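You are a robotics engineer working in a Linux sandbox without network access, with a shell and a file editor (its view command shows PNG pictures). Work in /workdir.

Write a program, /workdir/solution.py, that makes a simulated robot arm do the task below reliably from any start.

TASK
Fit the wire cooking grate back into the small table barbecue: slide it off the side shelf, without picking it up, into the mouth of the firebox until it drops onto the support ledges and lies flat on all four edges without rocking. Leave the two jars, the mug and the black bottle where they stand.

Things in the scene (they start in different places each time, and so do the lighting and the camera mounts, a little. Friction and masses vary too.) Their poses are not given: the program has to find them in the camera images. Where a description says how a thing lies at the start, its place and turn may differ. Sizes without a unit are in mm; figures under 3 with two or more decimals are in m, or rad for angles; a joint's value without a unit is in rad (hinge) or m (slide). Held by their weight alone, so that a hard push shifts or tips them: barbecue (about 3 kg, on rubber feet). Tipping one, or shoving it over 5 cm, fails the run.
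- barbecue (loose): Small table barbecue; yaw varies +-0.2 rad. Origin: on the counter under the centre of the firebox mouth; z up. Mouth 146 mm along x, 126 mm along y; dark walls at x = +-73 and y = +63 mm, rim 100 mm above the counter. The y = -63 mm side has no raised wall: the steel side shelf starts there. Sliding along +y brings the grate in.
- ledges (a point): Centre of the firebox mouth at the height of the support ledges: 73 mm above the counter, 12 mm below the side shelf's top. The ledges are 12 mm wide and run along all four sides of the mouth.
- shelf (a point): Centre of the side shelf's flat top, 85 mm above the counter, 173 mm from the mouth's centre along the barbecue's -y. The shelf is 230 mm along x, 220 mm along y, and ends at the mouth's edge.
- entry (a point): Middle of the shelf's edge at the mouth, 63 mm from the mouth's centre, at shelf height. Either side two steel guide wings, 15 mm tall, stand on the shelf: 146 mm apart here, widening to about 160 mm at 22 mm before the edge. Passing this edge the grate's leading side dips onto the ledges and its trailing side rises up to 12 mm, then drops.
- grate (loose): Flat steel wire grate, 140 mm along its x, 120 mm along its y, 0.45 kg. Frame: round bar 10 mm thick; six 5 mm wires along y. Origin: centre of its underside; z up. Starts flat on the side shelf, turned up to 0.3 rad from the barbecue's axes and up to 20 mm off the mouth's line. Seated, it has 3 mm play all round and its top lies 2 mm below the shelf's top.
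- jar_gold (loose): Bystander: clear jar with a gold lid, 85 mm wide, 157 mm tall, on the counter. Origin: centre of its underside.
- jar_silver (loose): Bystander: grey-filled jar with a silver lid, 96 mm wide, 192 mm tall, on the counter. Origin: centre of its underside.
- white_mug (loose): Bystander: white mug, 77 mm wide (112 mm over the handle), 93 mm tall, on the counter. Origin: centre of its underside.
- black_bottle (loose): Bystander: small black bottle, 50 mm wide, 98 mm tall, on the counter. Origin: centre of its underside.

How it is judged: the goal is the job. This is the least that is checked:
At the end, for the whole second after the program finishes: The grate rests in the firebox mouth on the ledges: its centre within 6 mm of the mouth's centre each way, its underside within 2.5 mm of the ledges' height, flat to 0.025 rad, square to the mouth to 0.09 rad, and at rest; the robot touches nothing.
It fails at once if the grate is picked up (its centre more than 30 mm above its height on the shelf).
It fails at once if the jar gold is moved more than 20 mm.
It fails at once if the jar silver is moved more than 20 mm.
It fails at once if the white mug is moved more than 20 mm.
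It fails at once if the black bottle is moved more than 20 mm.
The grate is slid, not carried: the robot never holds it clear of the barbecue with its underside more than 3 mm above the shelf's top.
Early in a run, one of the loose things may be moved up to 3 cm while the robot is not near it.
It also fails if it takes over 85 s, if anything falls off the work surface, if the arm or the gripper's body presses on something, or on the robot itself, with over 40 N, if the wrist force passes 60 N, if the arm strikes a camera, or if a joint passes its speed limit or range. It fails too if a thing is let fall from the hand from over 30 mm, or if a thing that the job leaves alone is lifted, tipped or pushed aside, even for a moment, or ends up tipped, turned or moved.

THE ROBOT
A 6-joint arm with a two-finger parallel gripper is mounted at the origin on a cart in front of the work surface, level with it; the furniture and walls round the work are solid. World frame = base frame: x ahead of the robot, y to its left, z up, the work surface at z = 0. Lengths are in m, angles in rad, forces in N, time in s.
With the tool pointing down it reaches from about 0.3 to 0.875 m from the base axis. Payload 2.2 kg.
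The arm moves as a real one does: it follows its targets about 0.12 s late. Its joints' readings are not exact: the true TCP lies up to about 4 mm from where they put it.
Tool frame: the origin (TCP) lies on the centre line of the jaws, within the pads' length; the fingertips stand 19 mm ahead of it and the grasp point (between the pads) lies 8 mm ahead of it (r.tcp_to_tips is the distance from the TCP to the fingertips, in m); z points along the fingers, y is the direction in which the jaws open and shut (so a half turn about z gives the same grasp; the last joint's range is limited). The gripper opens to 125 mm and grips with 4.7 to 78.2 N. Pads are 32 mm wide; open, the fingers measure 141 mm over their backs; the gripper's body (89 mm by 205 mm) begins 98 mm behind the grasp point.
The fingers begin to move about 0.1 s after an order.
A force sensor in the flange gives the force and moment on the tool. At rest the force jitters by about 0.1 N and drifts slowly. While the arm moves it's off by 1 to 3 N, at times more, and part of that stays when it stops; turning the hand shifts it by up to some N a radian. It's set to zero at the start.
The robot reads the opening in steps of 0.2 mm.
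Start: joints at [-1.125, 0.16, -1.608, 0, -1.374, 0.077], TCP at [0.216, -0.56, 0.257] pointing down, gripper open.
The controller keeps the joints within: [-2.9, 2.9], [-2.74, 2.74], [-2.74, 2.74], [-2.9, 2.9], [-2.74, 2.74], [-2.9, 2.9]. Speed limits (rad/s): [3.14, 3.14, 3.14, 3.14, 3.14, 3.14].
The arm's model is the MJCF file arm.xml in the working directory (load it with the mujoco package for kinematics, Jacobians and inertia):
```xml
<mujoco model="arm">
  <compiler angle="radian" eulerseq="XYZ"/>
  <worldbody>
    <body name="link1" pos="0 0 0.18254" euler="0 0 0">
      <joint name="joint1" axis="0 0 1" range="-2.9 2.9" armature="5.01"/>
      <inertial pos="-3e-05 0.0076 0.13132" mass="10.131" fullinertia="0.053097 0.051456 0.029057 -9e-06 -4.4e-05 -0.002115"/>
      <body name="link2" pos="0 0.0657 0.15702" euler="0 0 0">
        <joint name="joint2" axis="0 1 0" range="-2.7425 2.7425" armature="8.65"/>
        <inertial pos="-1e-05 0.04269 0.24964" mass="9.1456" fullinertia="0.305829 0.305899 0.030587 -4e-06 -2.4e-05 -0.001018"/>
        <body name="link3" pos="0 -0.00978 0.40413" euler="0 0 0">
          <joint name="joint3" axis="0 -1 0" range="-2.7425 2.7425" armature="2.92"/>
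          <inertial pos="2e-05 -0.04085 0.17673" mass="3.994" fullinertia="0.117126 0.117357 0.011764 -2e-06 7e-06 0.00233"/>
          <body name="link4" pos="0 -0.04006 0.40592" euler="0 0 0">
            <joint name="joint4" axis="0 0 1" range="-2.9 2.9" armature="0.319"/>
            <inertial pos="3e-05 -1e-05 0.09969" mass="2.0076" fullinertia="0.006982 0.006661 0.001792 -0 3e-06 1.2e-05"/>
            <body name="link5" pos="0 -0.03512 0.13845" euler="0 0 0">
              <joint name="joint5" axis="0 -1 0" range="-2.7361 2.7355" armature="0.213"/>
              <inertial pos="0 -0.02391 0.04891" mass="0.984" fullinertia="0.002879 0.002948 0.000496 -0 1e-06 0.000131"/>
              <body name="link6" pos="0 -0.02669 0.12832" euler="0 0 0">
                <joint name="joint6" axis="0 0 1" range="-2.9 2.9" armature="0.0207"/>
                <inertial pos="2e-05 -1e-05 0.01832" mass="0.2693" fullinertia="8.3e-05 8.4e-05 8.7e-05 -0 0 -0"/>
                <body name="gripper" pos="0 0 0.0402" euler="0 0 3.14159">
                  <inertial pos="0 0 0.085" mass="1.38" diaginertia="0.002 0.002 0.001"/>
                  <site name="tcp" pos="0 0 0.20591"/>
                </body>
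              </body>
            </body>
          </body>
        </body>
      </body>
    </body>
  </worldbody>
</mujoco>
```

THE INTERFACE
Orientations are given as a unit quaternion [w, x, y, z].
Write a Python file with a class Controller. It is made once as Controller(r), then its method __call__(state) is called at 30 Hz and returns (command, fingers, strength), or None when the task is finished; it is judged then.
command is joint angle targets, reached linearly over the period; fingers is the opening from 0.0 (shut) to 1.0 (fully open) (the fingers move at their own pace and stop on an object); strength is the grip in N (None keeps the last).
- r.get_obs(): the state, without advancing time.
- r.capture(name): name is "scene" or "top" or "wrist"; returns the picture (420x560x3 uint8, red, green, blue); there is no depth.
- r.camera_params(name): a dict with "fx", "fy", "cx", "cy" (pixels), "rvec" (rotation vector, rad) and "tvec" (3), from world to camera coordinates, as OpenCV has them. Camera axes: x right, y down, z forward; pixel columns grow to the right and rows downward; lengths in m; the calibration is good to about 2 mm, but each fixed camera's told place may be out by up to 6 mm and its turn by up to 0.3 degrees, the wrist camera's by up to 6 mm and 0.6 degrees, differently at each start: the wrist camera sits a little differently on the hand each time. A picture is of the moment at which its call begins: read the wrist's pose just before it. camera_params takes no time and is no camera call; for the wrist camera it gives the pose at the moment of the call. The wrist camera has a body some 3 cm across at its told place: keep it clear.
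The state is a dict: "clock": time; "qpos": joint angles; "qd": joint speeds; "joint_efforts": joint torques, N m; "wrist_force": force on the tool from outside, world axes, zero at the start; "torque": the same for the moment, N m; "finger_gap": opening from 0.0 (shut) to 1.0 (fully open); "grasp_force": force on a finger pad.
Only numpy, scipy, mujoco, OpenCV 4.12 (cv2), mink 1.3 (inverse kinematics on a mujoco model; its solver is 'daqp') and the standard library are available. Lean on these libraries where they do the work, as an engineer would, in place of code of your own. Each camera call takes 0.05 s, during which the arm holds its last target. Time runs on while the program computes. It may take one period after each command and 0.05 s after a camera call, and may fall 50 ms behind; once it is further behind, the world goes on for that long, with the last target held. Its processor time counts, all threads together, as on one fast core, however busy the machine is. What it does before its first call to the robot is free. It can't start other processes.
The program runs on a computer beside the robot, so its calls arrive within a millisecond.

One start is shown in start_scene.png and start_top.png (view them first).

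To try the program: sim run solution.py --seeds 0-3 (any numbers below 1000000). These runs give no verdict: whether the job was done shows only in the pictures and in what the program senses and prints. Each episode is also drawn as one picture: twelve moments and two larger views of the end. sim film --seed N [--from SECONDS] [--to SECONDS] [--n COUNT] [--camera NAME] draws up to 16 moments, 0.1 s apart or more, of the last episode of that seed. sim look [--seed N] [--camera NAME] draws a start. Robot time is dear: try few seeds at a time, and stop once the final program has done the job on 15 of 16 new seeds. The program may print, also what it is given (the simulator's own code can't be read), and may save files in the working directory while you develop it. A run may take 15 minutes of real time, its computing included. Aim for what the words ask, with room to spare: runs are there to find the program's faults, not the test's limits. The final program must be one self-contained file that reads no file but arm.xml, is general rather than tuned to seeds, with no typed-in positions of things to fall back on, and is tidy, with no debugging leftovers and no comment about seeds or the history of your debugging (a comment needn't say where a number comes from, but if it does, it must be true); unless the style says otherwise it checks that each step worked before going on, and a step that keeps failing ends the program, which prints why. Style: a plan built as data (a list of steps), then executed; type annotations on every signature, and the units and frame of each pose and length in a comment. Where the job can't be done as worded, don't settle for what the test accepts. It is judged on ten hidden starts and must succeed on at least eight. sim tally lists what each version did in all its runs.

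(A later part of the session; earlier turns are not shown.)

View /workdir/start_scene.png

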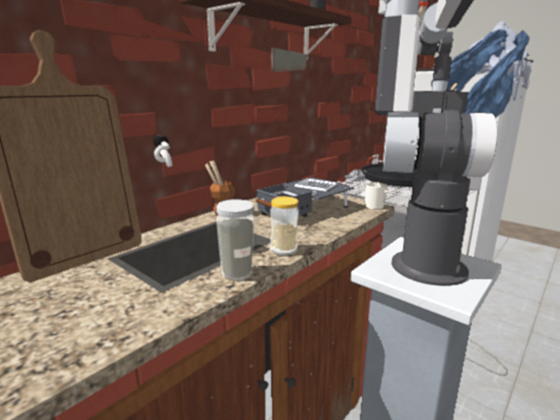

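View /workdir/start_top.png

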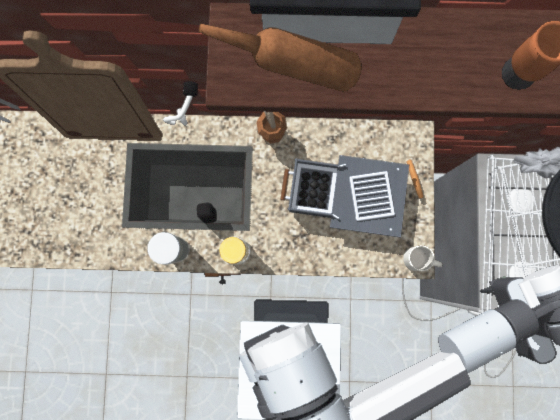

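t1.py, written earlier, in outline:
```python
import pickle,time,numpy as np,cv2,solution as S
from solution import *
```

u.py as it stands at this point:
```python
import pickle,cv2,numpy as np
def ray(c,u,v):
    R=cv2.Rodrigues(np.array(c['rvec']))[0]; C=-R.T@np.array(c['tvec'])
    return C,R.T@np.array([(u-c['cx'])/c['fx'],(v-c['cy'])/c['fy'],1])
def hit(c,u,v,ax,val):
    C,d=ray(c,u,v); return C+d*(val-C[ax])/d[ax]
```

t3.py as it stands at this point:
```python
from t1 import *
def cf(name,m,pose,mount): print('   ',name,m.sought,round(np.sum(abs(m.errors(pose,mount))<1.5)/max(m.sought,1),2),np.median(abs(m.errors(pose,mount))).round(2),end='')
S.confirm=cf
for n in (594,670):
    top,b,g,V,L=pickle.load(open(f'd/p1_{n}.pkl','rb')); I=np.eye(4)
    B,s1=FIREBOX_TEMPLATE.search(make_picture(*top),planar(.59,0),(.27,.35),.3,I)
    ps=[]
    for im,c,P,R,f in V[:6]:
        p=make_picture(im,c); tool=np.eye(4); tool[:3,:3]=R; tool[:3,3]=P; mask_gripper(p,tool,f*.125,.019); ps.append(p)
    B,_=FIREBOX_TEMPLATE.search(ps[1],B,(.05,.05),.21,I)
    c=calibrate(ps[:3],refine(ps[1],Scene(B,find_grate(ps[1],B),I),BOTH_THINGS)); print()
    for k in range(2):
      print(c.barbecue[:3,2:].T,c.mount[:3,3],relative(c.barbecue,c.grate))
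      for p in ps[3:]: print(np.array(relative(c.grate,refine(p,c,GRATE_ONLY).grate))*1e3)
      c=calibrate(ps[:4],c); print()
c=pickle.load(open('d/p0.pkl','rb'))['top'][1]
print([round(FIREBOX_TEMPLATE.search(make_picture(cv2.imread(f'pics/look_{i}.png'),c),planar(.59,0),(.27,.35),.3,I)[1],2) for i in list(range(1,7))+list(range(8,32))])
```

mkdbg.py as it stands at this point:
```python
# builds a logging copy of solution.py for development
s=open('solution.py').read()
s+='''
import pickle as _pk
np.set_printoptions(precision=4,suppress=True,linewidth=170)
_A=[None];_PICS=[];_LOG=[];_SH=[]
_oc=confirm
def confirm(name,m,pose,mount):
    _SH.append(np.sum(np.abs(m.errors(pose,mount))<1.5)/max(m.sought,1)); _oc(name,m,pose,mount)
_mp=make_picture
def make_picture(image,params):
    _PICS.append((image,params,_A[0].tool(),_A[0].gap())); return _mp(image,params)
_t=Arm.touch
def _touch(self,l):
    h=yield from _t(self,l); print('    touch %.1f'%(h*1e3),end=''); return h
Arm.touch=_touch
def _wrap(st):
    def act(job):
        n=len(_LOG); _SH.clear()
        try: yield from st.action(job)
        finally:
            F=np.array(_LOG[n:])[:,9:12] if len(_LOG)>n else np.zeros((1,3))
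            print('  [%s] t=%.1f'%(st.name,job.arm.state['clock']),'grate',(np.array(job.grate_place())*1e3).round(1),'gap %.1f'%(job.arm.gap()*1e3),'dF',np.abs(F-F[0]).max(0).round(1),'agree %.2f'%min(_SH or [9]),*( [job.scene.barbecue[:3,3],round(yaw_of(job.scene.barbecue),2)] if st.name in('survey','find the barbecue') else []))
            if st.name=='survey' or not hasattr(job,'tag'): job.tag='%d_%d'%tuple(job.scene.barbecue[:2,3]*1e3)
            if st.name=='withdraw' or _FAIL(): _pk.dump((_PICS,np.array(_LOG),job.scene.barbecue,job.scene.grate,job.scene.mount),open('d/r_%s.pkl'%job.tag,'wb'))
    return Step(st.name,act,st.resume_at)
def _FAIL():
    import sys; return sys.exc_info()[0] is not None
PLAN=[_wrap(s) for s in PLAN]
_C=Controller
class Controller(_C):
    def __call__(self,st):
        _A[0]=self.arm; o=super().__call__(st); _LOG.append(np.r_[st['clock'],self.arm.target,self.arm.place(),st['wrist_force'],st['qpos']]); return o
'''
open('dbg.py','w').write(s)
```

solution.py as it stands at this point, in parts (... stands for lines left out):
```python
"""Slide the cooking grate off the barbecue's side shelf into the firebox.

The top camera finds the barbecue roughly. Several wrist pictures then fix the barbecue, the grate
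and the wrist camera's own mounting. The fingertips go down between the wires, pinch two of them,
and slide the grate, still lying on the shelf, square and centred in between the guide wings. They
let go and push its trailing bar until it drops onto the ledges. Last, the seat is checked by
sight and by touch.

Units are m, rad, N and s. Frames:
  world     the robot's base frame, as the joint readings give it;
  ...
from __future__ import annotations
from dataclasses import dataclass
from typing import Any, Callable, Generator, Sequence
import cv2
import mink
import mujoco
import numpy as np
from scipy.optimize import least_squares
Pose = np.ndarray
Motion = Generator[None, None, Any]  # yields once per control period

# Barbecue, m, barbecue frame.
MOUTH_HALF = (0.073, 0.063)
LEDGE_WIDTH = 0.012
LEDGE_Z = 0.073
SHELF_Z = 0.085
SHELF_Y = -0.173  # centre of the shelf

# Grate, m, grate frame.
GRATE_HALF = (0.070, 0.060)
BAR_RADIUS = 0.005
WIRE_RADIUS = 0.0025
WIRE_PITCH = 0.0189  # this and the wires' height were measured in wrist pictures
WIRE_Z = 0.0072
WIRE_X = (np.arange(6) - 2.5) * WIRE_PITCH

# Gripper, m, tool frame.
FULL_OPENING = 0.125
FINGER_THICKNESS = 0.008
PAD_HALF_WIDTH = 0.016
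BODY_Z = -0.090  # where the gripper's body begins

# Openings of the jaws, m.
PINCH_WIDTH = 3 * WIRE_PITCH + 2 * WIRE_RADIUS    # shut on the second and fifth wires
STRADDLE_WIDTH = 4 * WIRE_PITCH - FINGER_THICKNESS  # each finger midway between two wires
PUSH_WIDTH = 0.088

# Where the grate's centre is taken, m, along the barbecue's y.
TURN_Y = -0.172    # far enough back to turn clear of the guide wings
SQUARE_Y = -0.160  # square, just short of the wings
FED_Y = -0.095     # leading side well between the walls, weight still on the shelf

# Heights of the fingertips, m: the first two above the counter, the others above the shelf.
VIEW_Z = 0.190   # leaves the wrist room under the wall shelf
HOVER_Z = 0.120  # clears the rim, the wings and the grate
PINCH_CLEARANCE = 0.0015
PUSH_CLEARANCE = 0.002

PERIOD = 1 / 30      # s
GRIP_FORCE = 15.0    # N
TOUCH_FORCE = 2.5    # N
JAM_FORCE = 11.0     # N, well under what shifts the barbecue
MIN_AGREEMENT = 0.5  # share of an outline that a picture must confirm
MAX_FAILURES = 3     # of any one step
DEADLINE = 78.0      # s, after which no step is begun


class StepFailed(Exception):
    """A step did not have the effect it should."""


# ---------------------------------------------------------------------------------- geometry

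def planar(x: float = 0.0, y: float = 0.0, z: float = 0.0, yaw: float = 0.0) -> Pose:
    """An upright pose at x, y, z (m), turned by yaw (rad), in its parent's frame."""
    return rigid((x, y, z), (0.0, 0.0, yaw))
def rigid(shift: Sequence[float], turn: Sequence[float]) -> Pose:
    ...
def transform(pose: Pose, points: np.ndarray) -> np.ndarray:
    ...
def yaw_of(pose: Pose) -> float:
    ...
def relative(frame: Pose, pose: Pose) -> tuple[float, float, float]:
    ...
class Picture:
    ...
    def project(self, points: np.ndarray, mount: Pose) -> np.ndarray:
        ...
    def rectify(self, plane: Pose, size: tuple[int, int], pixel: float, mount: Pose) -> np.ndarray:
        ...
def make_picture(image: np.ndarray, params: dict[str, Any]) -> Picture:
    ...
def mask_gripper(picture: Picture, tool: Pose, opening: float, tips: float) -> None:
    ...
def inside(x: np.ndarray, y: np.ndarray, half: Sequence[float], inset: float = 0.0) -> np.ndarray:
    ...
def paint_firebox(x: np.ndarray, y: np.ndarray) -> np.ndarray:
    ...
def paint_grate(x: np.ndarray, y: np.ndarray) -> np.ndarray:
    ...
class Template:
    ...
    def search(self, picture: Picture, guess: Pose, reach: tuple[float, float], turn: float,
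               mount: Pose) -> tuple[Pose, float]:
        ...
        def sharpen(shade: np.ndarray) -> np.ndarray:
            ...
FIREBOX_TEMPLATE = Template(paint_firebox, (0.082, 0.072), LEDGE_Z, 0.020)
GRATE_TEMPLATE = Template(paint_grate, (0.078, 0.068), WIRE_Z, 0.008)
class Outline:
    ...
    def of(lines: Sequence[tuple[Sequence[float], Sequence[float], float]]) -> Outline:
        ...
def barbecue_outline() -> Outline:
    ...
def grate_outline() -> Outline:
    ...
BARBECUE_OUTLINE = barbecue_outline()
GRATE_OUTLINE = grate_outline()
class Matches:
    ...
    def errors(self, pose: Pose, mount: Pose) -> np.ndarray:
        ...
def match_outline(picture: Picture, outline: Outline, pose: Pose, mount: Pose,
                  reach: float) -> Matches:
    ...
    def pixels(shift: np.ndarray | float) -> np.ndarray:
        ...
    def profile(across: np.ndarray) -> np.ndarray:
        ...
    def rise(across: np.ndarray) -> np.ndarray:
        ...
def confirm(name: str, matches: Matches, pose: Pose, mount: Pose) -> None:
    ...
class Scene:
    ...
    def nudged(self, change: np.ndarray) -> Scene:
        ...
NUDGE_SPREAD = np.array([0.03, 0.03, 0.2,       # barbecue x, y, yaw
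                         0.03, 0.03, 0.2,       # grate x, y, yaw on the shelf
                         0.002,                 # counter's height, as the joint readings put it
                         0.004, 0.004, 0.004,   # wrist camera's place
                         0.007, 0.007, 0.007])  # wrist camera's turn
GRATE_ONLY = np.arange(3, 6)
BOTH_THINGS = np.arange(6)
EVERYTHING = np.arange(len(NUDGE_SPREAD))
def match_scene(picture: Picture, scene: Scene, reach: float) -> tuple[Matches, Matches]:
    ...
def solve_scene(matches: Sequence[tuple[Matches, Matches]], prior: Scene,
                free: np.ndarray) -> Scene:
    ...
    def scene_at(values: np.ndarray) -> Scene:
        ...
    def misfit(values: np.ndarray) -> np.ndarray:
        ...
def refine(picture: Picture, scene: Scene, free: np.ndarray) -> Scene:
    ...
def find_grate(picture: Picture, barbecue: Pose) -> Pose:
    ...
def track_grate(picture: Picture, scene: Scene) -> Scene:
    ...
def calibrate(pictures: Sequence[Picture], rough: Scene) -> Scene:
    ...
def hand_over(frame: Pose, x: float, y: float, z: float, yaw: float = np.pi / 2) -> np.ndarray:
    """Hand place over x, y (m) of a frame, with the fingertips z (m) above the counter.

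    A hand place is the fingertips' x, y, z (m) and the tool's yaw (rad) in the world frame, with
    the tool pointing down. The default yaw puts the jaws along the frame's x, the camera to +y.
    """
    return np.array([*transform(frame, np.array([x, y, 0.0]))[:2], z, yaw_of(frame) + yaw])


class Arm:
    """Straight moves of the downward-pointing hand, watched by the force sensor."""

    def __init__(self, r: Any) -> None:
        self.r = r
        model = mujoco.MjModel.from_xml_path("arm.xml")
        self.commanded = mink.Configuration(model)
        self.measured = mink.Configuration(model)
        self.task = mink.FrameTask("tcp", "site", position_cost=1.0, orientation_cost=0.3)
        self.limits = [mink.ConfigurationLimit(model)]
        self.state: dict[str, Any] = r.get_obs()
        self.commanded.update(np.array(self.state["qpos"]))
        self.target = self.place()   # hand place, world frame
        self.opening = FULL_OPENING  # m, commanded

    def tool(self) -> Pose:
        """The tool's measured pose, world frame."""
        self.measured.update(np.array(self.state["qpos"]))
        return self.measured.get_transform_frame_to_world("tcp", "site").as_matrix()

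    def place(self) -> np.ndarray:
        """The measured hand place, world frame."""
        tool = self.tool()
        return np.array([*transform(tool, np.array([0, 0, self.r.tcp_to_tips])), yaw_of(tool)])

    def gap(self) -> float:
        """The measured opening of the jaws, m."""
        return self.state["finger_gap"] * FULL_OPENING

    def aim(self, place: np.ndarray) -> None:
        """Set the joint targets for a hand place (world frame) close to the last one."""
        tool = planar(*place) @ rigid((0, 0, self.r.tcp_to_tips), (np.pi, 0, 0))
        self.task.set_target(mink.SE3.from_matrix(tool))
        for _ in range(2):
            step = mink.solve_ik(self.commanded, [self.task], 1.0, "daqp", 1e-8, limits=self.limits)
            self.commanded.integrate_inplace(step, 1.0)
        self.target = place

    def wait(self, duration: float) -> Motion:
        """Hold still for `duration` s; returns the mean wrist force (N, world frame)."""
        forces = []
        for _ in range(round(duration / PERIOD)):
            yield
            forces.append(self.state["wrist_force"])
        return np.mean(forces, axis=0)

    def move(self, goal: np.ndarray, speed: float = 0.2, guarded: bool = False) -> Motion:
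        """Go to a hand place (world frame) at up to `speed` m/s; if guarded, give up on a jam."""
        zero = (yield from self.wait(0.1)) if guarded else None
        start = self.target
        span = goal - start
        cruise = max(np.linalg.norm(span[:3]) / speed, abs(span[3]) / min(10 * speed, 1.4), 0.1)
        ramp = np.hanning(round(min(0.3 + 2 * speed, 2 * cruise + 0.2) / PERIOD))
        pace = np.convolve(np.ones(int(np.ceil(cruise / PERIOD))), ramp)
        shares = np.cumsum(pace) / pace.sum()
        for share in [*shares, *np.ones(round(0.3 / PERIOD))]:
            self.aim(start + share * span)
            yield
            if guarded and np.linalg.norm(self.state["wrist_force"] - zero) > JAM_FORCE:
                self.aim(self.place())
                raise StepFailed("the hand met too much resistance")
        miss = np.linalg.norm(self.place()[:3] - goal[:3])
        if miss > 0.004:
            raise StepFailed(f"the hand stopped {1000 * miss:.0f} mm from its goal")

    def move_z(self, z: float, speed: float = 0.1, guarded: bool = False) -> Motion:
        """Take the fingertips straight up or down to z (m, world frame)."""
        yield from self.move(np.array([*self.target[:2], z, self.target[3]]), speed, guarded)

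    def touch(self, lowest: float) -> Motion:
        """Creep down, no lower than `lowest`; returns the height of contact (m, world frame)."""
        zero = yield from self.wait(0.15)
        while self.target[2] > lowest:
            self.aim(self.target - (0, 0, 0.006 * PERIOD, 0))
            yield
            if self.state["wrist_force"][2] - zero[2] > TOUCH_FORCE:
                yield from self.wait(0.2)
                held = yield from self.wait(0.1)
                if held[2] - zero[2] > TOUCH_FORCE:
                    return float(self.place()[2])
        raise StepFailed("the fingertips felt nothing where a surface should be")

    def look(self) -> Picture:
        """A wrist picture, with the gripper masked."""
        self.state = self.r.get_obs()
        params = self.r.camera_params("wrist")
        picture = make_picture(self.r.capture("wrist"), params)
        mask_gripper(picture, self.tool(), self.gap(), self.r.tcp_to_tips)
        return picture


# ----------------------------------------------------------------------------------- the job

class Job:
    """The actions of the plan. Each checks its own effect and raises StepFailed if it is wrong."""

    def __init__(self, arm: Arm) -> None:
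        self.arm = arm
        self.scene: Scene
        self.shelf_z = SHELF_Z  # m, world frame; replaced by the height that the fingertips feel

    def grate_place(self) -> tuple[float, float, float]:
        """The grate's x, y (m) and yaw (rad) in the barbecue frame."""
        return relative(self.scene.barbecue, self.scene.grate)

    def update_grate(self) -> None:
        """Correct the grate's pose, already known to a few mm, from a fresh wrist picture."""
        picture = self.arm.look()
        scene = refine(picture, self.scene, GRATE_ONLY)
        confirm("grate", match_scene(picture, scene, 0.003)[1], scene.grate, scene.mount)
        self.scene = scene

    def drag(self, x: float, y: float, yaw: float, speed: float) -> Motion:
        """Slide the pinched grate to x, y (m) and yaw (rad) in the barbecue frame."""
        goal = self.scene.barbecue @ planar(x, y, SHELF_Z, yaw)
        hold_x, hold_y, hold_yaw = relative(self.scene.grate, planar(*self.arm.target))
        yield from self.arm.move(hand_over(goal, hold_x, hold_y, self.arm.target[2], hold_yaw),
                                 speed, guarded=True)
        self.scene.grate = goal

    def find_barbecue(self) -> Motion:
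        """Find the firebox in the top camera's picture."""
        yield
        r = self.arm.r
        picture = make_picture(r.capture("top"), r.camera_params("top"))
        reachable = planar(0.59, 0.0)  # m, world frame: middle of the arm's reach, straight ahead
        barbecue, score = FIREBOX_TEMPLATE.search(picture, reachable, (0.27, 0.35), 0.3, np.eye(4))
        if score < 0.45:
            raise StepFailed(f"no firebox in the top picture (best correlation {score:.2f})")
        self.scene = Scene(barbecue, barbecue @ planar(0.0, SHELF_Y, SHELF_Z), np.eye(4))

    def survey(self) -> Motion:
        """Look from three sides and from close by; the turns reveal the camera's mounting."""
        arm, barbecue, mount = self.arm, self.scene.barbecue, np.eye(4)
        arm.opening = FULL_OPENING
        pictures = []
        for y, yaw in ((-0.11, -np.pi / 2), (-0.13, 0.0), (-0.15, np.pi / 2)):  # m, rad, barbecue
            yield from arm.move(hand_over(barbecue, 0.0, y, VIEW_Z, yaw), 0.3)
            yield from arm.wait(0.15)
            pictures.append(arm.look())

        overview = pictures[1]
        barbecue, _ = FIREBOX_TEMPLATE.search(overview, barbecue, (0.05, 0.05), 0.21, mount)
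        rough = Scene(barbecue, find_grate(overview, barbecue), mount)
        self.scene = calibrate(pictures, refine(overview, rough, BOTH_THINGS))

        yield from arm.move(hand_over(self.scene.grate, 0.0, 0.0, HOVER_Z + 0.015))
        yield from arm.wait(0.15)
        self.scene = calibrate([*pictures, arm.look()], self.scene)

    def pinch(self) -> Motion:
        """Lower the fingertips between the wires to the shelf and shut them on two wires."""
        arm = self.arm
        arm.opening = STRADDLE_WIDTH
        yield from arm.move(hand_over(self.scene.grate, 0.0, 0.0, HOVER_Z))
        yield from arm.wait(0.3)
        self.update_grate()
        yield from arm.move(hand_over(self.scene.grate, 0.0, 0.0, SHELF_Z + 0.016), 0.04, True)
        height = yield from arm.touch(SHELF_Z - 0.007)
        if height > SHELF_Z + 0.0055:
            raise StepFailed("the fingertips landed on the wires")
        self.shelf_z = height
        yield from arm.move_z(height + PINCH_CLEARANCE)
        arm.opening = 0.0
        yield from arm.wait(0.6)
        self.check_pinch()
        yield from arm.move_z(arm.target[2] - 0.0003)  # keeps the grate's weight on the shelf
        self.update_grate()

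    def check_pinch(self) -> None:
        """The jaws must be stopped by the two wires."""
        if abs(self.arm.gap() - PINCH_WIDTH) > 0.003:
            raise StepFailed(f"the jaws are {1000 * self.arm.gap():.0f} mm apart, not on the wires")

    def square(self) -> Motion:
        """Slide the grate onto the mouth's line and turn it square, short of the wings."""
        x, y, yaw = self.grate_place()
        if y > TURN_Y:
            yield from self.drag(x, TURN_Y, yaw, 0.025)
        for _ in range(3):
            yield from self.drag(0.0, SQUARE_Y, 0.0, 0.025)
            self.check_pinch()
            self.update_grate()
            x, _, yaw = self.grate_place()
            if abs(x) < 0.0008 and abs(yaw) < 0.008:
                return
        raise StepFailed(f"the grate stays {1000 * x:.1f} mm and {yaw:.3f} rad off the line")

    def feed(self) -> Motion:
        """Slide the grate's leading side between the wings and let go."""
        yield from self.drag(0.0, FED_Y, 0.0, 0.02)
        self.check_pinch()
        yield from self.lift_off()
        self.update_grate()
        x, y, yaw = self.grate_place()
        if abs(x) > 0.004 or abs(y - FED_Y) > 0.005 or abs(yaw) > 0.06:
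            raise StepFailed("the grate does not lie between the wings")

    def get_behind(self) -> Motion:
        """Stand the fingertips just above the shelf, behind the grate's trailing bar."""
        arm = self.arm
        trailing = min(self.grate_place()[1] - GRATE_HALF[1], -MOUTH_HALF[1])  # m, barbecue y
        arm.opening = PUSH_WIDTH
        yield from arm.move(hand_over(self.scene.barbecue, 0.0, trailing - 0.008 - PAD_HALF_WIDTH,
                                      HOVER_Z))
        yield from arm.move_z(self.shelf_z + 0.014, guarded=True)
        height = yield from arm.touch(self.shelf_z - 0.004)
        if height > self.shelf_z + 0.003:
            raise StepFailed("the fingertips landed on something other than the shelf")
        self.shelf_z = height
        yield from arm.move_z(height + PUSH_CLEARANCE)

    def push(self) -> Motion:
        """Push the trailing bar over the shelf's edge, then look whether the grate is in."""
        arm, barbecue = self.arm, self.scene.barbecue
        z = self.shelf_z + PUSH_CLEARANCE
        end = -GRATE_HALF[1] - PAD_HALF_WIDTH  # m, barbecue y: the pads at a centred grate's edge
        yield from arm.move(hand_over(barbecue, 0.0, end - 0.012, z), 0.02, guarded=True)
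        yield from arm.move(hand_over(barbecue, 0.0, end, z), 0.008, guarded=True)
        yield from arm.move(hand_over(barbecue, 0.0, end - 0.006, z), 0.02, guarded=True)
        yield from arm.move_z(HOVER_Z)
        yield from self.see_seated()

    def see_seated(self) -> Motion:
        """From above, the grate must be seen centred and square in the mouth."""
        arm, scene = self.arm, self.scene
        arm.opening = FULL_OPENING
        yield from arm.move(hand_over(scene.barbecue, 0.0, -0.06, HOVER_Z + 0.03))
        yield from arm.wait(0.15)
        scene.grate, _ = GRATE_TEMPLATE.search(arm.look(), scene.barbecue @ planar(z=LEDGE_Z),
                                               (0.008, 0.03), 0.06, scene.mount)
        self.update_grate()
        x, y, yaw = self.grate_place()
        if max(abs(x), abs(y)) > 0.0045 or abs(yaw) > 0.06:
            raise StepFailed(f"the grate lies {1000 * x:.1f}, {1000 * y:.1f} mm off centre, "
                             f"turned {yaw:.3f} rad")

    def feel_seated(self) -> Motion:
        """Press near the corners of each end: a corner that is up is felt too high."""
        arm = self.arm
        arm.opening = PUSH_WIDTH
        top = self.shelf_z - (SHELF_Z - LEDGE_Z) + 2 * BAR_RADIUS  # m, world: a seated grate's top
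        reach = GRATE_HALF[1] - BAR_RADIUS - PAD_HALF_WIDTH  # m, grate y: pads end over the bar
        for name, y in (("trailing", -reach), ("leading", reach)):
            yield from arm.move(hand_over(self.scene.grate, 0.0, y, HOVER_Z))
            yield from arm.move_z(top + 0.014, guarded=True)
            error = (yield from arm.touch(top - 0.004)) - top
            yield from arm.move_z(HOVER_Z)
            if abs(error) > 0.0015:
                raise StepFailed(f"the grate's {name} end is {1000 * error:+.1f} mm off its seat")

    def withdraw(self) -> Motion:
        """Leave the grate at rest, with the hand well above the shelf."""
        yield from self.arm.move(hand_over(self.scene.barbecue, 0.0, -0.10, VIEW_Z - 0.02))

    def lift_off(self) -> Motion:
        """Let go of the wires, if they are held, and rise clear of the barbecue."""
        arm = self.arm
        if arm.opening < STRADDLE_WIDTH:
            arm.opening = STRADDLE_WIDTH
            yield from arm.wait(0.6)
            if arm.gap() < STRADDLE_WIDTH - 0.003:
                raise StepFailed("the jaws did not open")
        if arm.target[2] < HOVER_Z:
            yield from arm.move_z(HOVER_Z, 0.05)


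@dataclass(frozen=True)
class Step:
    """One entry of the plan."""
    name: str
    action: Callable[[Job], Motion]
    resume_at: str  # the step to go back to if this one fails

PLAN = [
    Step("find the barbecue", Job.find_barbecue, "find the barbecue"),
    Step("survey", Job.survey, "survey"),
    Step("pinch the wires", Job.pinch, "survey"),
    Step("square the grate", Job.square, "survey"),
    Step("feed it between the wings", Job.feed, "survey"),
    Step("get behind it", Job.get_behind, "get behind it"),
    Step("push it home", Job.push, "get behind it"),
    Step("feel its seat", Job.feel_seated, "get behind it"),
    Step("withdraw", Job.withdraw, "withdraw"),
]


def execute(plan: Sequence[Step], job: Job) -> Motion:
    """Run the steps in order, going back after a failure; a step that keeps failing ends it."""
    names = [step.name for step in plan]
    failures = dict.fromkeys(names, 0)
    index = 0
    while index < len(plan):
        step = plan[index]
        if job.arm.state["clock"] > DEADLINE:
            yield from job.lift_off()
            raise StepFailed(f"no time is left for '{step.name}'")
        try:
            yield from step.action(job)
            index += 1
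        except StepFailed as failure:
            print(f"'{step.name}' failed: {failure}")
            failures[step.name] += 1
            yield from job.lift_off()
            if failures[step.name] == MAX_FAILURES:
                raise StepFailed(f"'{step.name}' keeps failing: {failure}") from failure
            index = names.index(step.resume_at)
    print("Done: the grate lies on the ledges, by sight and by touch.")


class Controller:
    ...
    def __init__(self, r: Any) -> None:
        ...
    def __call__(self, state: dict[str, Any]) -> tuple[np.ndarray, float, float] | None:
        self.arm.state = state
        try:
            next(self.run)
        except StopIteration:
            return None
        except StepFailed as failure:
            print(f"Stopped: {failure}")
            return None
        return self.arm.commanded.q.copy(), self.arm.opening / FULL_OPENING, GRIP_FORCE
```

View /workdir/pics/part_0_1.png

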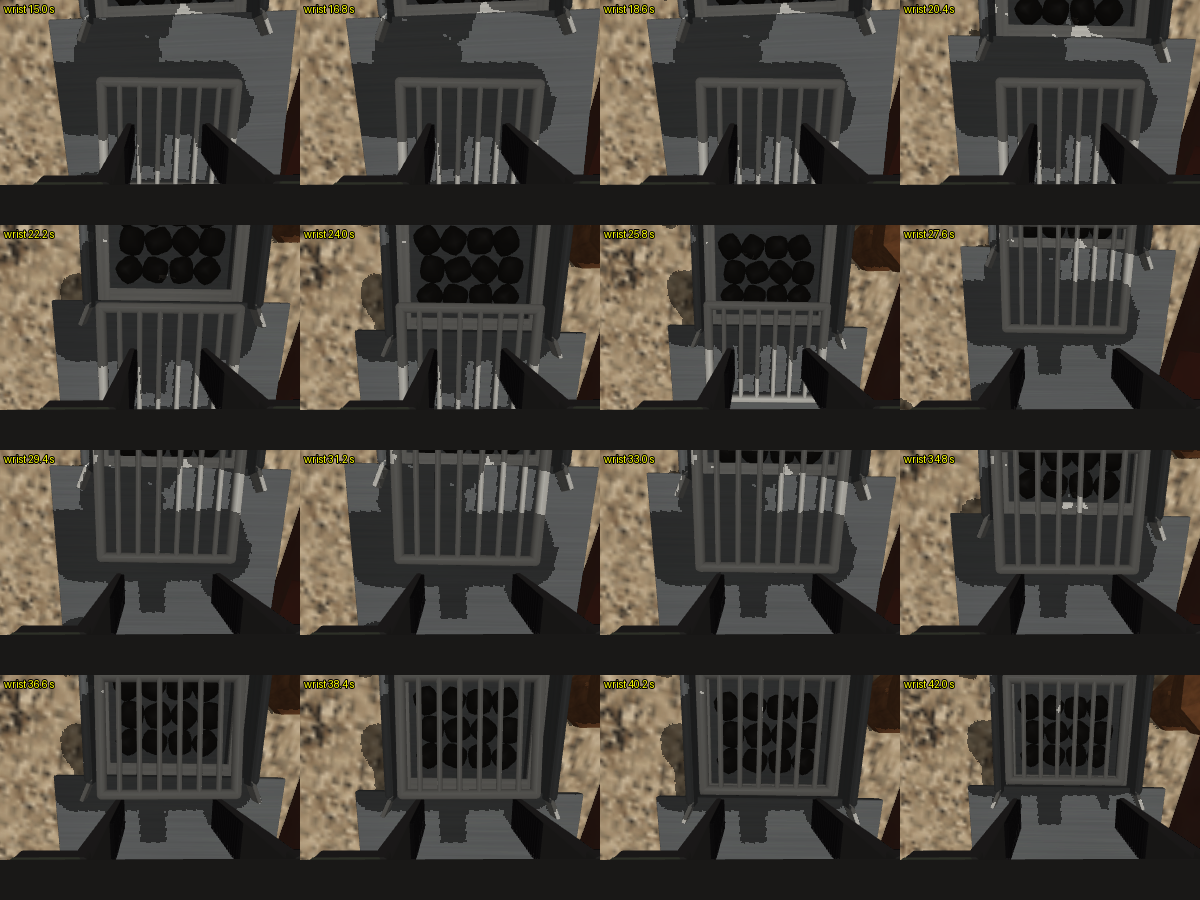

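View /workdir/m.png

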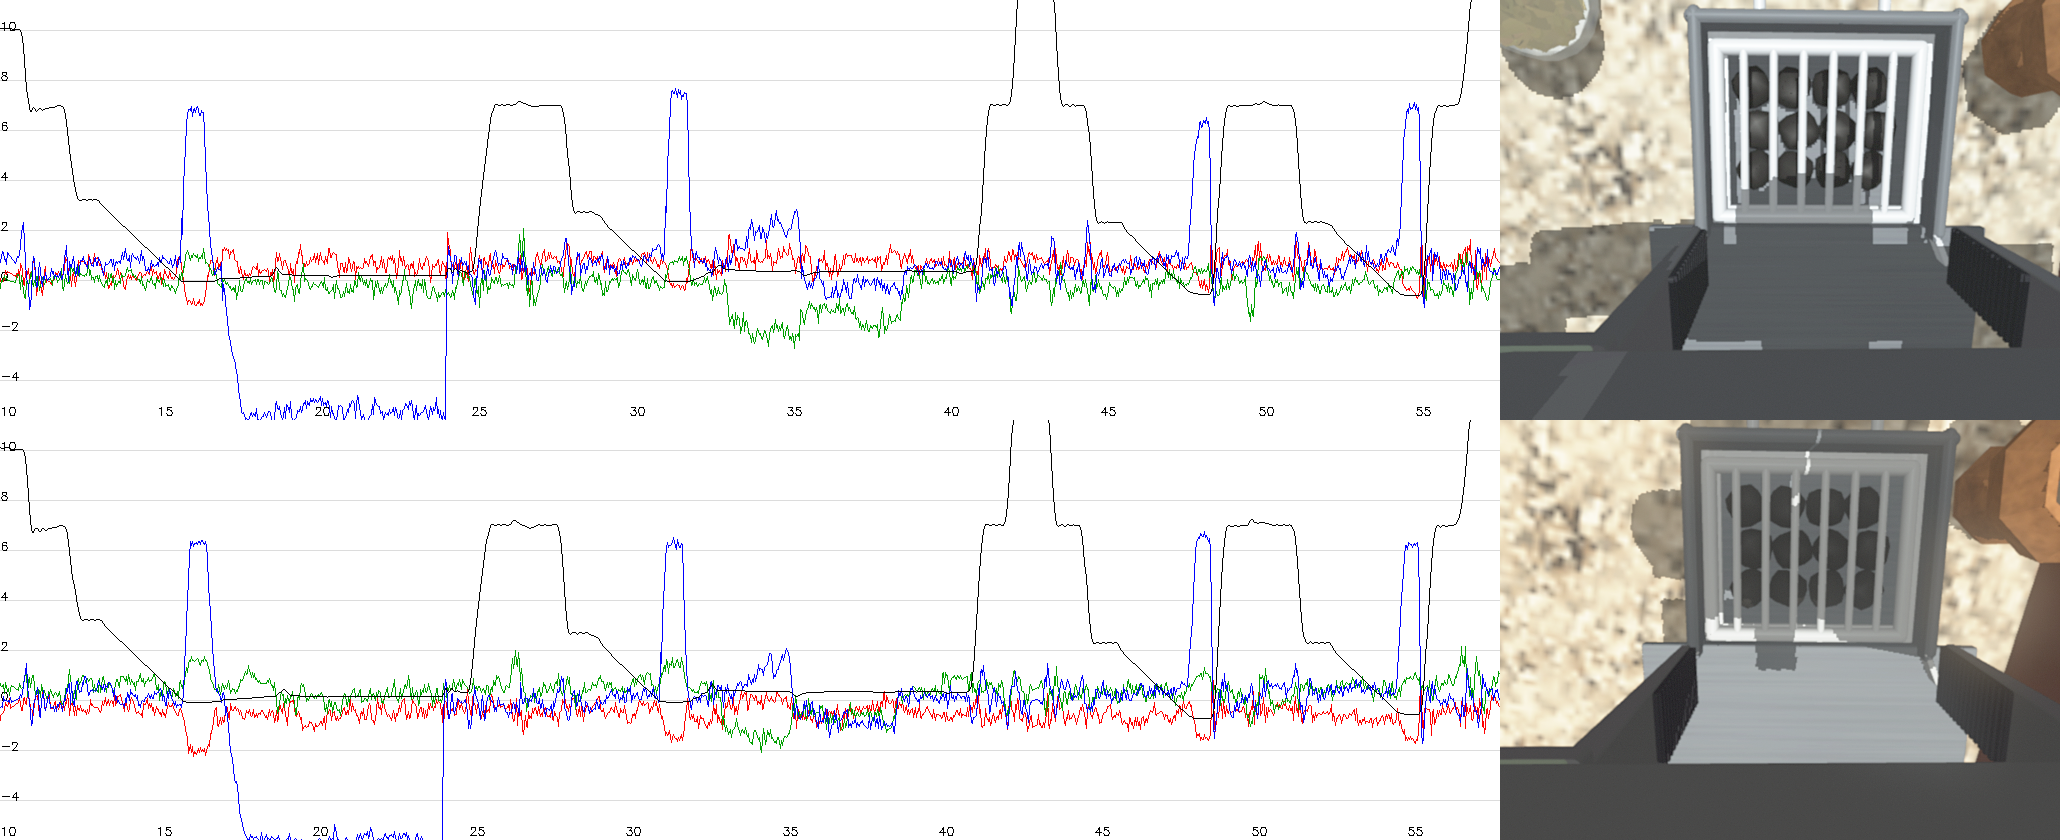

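```bash
cd /workdir; python -c "
import pickle,numpy as np
np.set_printoptions(precision=2,suppress=True)
P,L,B,G,M=pickle.load(open('d/r_584_12.pkl','rb'))
for a,b,k in((15.4,19,2),(23.7,24.6,2),(31.4,33.5,3)):
  s=L[(L[:,0]>a)&(L[:,0]<b)][::k]; print(np.c_[s[:,0],s[:,3]*1e3,s[:,7]*1e3,(s[:,5:7]-s[:,1:3])*1e3,s[:,11]])
"
```

```text
[[15.41 86.   86.85  0.01 -0.01  0.27]
 [15.47 85.6  86.45  0.01 -0.01 -0.09]
 [15.54 85.2  86.05  0.01 -0.01  0.1 ]
 [15.61 84.8  85.65  0.01 -0.01 -0.02]
 [15.68 84.4  85.25  0.01 -0.01  0.1 ]
 [15.74 84.   84.85  0.01 -0.01  0.11]
 [15.81 83.6  84.73  0.03 -0.02  1.22]
 [15.88 83.6  84.67  0.03 -0.02  3.93]
 [15.94 83.6  84.64  0.04 -0.02  5.64]
 [16.01 83.6  84.63  0.04 -0.03  6.2 ]
 [16.07 83.6  84.63  0.04 -0.03  6.32]
 [16.14 83.6  84.63  0.04 -0.03  6.22]
 [16.21 83.67 84.63  0.04 -0.03  6.1 ]
 [16.27 84.07 84.63  0.04 -0.03  6.32]
 [16.34 84.86 84.63  0.04 -0.03  5.98]
 [16.41 85.66 84.63  0.04 -0.03  6.17]
 [16.48 86.06 84.63  0.04 -0.03  6.08]
 [16.54 86.13 84.67  0.04 -0.02  4.1 ]
 [16.61 86.13 84.7   0.02 -0.02  2.34]
 [16.68 86.13 84.73  0.01 -0.01  1.4 ]
 [16.74 86.13 84.76 -0.02 -0.01  0.25]
 [16.81 86.13 84.78 -0.48  0.09 -0.39]
 [16.88 86.13 84.91 -0.63  0.12 -0.23]
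 [16.94 86.13 85.18 -0.54  0.1  -0.2 ]
 [17.01 86.13 85.29 -0.63  0.13 -0.22]
 [17.07 86.13 85.34 -0.44  0.15 -1.41]
 [17.14 86.13 85.33 -0.49  0.16 -1.03]
 [17.21 86.13 85.34 -0.49  0.16 -2.02]
 [17.27 86.13 85.35 -0.49  0.16 -2.77]
 [17.34 86.13 85.36 -0.54  0.2  -3.09]
 [17.41 86.13 85.37 -0.57  0.22 -3.72]
 [17.48 86.13 85.37 -0.6   0.25 -3.99]
 [17.54 86.13 85.38 -0.67  0.33 -4.44]
 [17.61 86.1  85.4  -0.74  0.44 -5.22]
 [17.68 86.03 85.42 -0.76  0.47 -5.85]
 [17.74 85.93 85.44 -0.78  0.5  -5.89]
 [17.81 85.85 85.46 -0.74  0.52 -6.21]
 [17.88 85.83 85.5  -0.69  0.52 -6.33]
 [17.94 85.83 85.55 -0.62  0.51 -6.12]
 [18.01 85.83 85.6  -0.56  0.49 -5.91]
 [18.07 85.83 85.64 -0.51  0.48 -5.93]
 [18.14 85.83 85.67 -0.47  0.47 -5.75]
 [18.21 85.83 85.69 -0.45  0.47 -6.18]
 [18.27 85.83 85.7  -0.43  0.47 -6.2 ]
 [18.39 85.83 85.71 -0.42  0.46 -6.06]
 [18.46 85.83 85.72 -0.4   0.45 -6.09]
 [18.52 85.83 85.72 -0.24  0.11 -5.87]
 [18.59 85.83 85.75  0.4  -0.93 -5.91]
 [18.66 85.83 86.07  1.4  -2.36 -6.79]
 [18.73 85.83 86.83  2.7  -3.7  -6.24]
 [18.79 85.83 87.41  3.6  -4.07 -5.45]
 [18.86 85.83 87.11  3.08 -3.7  -5.78]
 [18.93 85.83 86.49  2.19 -3.37 -5.94]
 [18.99 85.83 86.16  1.9  -3.18 -6.37]]
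[[23.71 85.83 85.84  0.01 -0.7  -5.76]
 [23.77 85.83 85.85  0.02 -0.06 -5.71]
 [23.84 85.83 85.85  0.03  0.06 -5.7 ]
 [23.91 85.83 85.84  0.02 -0.01 -5.93]
 [23.98 85.83 85.84  0.02  0.03 -6.11]
 [24.04 85.83 85.85  0.03  0.03 -6.13]
 [24.11 85.83 85.85  0.02  0.   -5.91]
 [24.18 85.83 85.84  0.02  0.04 -6.19]
 [24.24 85.83 86.85  1.03 -0.24  0.01]
 [24.31 85.83 87.28  1.43 -0.18  0.26]
 [24.38 85.83 86.59  0.66 -0.14 -0.72]
 [24.44 85.83 87.08  1.15 -0.23  0.39]
 [24.51 85.83 87.14  1.28 -0.14  0.33]
 [24.57 85.83 86.68  0.72 -0.21 -0.47]]
[[31.43 83.63 84.7  -0.   -0.11  6.86]
 [31.52 83.63 84.7   0.   -0.12  6.72]
 [31.62 83.89 84.7   0.   -0.11  6.97]
 [31.73 85.17 84.7   0.   -0.11  6.72]
 [31.82 86.44 84.7   0.   -0.11  6.86]
 [31.93 86.7  84.79 -0.01 -0.1   2.59]
 [32.02 86.7  84.9  -0.18 -0.11  0.47]
 [32.12 86.7  85.13 -0.69 -0.    0.38]
 [32.23 86.7  85.49 -0.75 -0.    0.31]
 [32.33 86.7  85.69 -0.85  0.04  0.11]
 [32.42 86.7  86.08 -0.56 -0.06 -0.05]
 [32.52 86.7  86.45 -0.21 -0.72 -0.14]
 [32.62 86.7  86.57 -0.22 -2.43 -0.45]
 [32.73 86.7  86.98  0.17 -3.54  0.36]
 [32.83 86.7  87.76  1.08 -3.53  0.33]
 [32.92 86.7  87.84  1.06 -3.25  0.15]
 [33.02 86.7  87.22  0.25 -2.95 -0.12]
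 [33.12 86.7  87.03 -0.03 -3.05  0.13]
 [33.23 86.7  87.1  -0.04 -3.25  0.03]
 [33.33 86.7  87.01 -0.12 -3.27  0.48]
 [33.42 86.7  86.97 -0.07 -3.22  1.01]]
```

```bash
cd /workdir; python - <<'E'
s=open('solution.py').read()
def rep(a,b):
    global s
    assert s.count(a)==1,a
    s=s.replace(a,b)
def between(a,b,new):
    global s
    i=s.index(a); j=s.index(b,i); s=s[:i]+new+s[j:]
between("and the wrist camera's own mounting.","Units are",'''and the wrist camera's own mounting. The fingertips go down between the wires and tow the grate by
its leading bar, square and centred, in between the guide wings. They never clamp it, so its weight
stays on the shelf. Then they get behind it and push its trailing bar until it drops onto the
ledges. Last, the seat is checked by sight and by touch.

''')
rep("SHELF_Y = -0.173  # centre of the shelf\n","SHELF_Y = -0.173  # centre of the shelf\nWINGS_Y = -0.085  # where the guide wings begin\n")
between("# Openings of the jaws","class StepFailed",'''# Openings of the jaws, m.
STRADDLE_WIDTH = 4 * WIRE_PITCH - FINGER_THICKNESS     # each finger midway between two wires
TOW_WIDTH = 3 * WIRE_PITCH + 2 * WIRE_RADIUS + 0.0012  # loose round the second and fifth wires
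PUSH_WIDTH = 0.088

# The hand's place along the grate's y when the pads meet the inside of an end bar, m.
TOW_Y = GRATE_HALF[1] - 2 * BAR_RADIUS - PAD_HALF_WIDTH
TOW_SLACK = 0.006  # kept from that bar on the way down and up

# Where the grate's centre is towed to, m, along the barbecue's y.
SQUARE_Y = WINGS_Y - GRATE_HALF[1] - 0.004  # just short of the wings
FED_Y = -0.090  # leading side well between the walls, weight still on the shelf

# Heights of the fingertips, m.
VIEW_Z = 0.190     # above the counter; leaves the wrist room under the wall shelf
HOVER_Z = 0.120    # above the counter; clears the rim, the wings and the grate
CLEARANCE = 0.002  # above the shelf, while towing and pushing

PERIOD = 1 / 30      # s
FINGER_FORCE = 10.0  # N
TOUCH_FORCE = 2.5    # N
JAM_FORCE = 11.0     # N, about a third of the barbecue's weight
MIN_AGREEMENT = 0.5  # share of an outline that a picture must confirm
MAX_FAILURES = 3     # of any one step
TIME_LIMIT = 83.0    # s


''')
rep("GRIP_FORCE\n","FINGER_FORCE\n")
between("    def drag(","    def find_barbecue",'''    def tow(self, y: float, speed: float) -> Motion:
        """Tow the grate, at `speed` m/s, square onto the mouth's line at y (m, barbecue frame)."""
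        goal = self.scene.barbecue @ planar(0.0, y, SHELF_Z)
        yield from self.arm.move(hand_over(goal, 0.0, TOW_Y, self.shelf_z + CLEARANCE), speed, True)
        self.scene.grate = goal

    def check_on_line(self, y: float) -> None:
        """The grate must be seen square and on the mouth's line, at y (m, barbecue frame)."""
        self.update_grate()
        seen_x, seen_y, yaw = self.grate_place()
        if abs(seen_x) > 0.0025 or abs(seen_y - y) > 0.005 or abs(yaw) > 0.04:
            raise StepFailed(f"the grate lies {1000 * seen_x:.1f}, {1000 * (seen_y - y):.1f} mm "
                             f"and {yaw:.3f} rad from where it was towed")

''')
rep("yield from arm.move(hand_over(self.scene.grate, 0.0, 0.0, HOVER_Z + 0.015))","yield from arm.move(hand_over(self.scene.grate, 0.0, 0.0, HOVER_Z + 0.015), 0.25)")
between("    def pinch(","    def get_behind",'''    def hook(self) -> Motion:
        """Lower the fingertips between the wires, just inside the leading bar."""
        arm = self.arm
        arm.opening = STRADDLE_WIDTH
        yield from arm.move(hand_over(self.scene.grate, 0.0, TOW_Y - TOW_SLACK, HOVER_Z))
        self.update_grate()
        yield from arm.move(hand_over(self.scene.grate, 0.0, TOW_Y - TOW_SLACK, SHELF_Z + 0.016),
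                            0.04, guarded=True)
        height = yield from arm.touch(SHELF_Z - 0.007)
        if height > SHELF_Z + 0.005:
            raise StepFailed("the fingertips landed on the wires")
        self.shelf_z = height
        yield from arm.move_z(height + CLEARANCE)

    def clear_wings(self) -> Motion:
        """If a corner is too near the wings to turn, tow the grate back by its trailing bar."""
        _, y, yaw = self.grate_place()
        front = y + GRATE_HALF[1] * np.cos(yaw) + GRATE_HALF[0] * abs(np.sin(yaw))  # m, barbecue y
        if front < WINGS_Y - 0.002:
            return
        z = self.shelf_z + CLEARANCE
        self.scene.grate = self.scene.grate @ planar(y=WINGS_Y - 0.008 - front)
        yield from self.arm.move(hand_over(self.scene.grate, 0.0, -TOW_Y, z), 0.035, guarded=True)
        yield from self.arm.move(hand_over(self.scene.grate, 0.0, TOW_Y - TOW_SLACK, z), 0.05, True)
        self.update_grate()

    def square(self) -> Motion:
        """Close in on the wires and slide the grate square onto the mouth's line."""
        self.arm.opening = TOW_WIDTH
        yield from self.arm.wait(0.3)
        yield from self.tow(SQUARE_Y, 0.025)
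        self.check_on_line(SQUARE_Y)

    def feed(self) -> Motion:
        """Tow the grate's leading side in between the wings and take the fingers out."""
        yield from self.tow(FED_Y, 0.025)
        self.arm.opening = STRADDLE_WIDTH
        yield from self.arm.move(hand_over(self.scene.grate, 0.0, TOW_Y - TOW_SLACK,
                                           self.shelf_z + CLEARANCE), 0.03)
        yield from self.arm.move_z(HOVER_Z)
        self.check_on_line(FED_Y)

''')
s=s.replace("PUSH_CLEARANCE","CLEARANCE")
rep("end - 0.012, z), 0.02,","end - 0.012, z), 0.025,")
rep("max(abs(x), abs(y)) > 0.0045","max(abs(x), abs(y)) > 0.006")
rep("        reach = GRATE_HALF[1] - BAR_RADIUS - PAD_HALF_WIDTH  # m, grate y: pads end over the bar\n","        reach = MOUTH_HALF[1] - 0.0045 - PAD_HALF_WIDTH  # m, barbecue y: pads cover the end bar\n")
rep("hand_over(self.scene.grate, 0.0, y, HOVER_Z)","hand_over(self.scene.barbecue, 0.0, y, HOVER_Z)")
between("    def lift_off","@dataclass(frozen",'''    def back_out(self) -> Motion:
        """After a failure: give the wires room and rise clear of the barbecue."""
        arm = self.arm
        arm.opening = max(arm.opening, STRADDLE_WIDTH)
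        yield from arm.wait(0.3)
        if arm.target[2] < HOVER_Z:
            yield from arm.move_z(HOVER_Z, 0.05)


''')
s=s.replace("job.lift_off()","job.back_out()")
between("    resume_at: str","def execute",'''    duration: float  # s, generous
    resume_at: str   # the step to go back to if this one fails


PLAN = [
    Step("find the barbecue", Job.find_barbecue, 1.0, "find the barbecue"),
    Step("survey", Job.survey, 12.0, "survey"),
    Step("hook the grate", Job.hook, 8.0, "survey"),
    Step("clear the wings", Job.clear_wings, 7.0, "survey"),
    Step("square the grate", Job.square, 4.0, "survey"),
    Step("feed it between the wings", Job.feed, 6.0, "survey"),
    Step("get behind it", Job.get_behind, 7.0, "get behind it"),
    Step("push it home", Job.push, 11.0, "get behind it"),
    Step("feel its seat", Job.feel_seated, 14.0, "get behind it"),
    Step("withdraw", Job.withdraw, 2.0, "withdraw"),
]


''')
rep('job.arm.state["clock"] > DEADLINE','job.arm.state["clock"] + step.duration > TIME_LIMIT')
open('solution.py','w').write(s)
E
sed -i 's/Step(st.name,act,st.resume_at)/Step(st.name,act,st.duration,st.resume_at)/' mkdbg.py; python mkdbg.py
for s in $(seq 30 69); do sim look --seed $s --camera top >/dev/null; done
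cat > t4.py <<'E'
from t1 import *
from u import hit,ray
o=pickle.load(open('d/p0.pkl','rb')); c=o['top'][1]; I=np.eye(4)
for x in(.77,.8,.82): print('utensil',hit(o['scene'][1],198,162,0,x),hit(c,272,113,0,x))
ref=cv2.imread('pics/look_1.png')[140:240,115:200]
out=[]
for seed,i in enumerate(list(range(1,7))+list(range(8,72))):
    im=cv2.imread(f'pics/look_{i}.png'); l=cv2.minMaxLoc(cv2.matchTemplate(im,ref,cv2.TM_CCOEFF_NORMED))[3]
    c2=dict(c,cx=c['cx']+l[0]-115,cy=c['cy']+l[1]-140); p=make_picture(im,c2)
    B,s=FIREBOX_TEMPLATE.search(p,planar(.59,0),(.27,.35),.3,I); G=find_grate(p,B)
    out.append([seed,s,*relative(I,B),G[0,3],*relative(B,G)])
out=np.array(out); print(out.min(0),out.max(0),sep='\n')
for k,sg in((5,-1),(2,1),(3,-1)): print(out[np.argsort(sg*out[:,k])[:4]])
print(out[np.argsort(np.hypot(out[:,2]-.785,out[:,3]+.04-.07))[:4]])
E
python t4.py
```

```text
utensil [0.77   0.107  0.2053] [0.77   0.0793 0.2493]
utensil [0.8    0.0836 0.1984] [0.8    0.0821 0.1531]
utensil [0.82   0.068  0.1939] [0.82   0.0839 0.0889]
[ 0.      0.6743  0.4285 -0.0938 -0.21    0.4416 -0.0213 -0.1855 -0.3   ]
[69.      0.8431  0.6903  0.0484  0.21    0.6971  0.0231 -0.1686  0.3   ]
[[48.      0.6827  0.6716 -0.0589  0.09    0.6971  0.01   -0.1727  0.03  ]
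 [10.      0.7633  0.6903 -0.0705 -0.12    0.6703  0.0017 -0.1808  0.21  ]
 [ 1.      0.7492  0.6319  0.0048  0.21    0.6613 -0.0085 -0.1805 -0.06  ]
 [33.      0.7512  0.6719 -0.0723 -0.12    0.6606  0.0106 -0.1824  0.06  ]]
[[41.      0.819   0.4285  0.0204  0.06    0.4416  0.0022 -0.1809  0.03  ]
 [22.      0.7551  0.4344  0.0227  0.06    0.4418 -0.0027 -0.1694  0.18  ]
 [ 4.      0.7931  0.4796  0.0222  0.09    0.5187  0.0231 -0.1794 -0.27  ]
 [46.      0.7866  0.4968 -0.0156  0.06    0.526   0.0182 -0.1839  0.18  ]]
[[63.      0.7558  0.6546  0.0484 -0.09    0.6518  0.0137 -0.1834 -0.03  ]
 [16.      0.7567  0.5699  0.0366  0.21    0.6002 -0.006  -0.1734  0.06  ]
 [65.      0.8026  0.5838  0.0357  0.06    0.6007  0.0059 -0.1827 -0.24  ]
 [68.      0.8298  0.5469  0.034  -0.09    0.5394  0.0082 -0.1738  0.15  ]]
[[63.      0.7558  0.6546  0.0484 -0.09    0.6518  0.0137 -0.1834 -0.03  ]
 [10.      0.7633  0.6903 -0.0705 -0.12    0.6703  0.0017 -0.1808  0.21  ]
 [ 5.      0.7336  0.669  -0.0528 -0.06    0.6401 -0.0182 -0.1778 -0.3   ]
 [48.      0.6827  0.6716 -0.0589  0.09    0.6971  0.01   -0.1727  0.03  ]]
```

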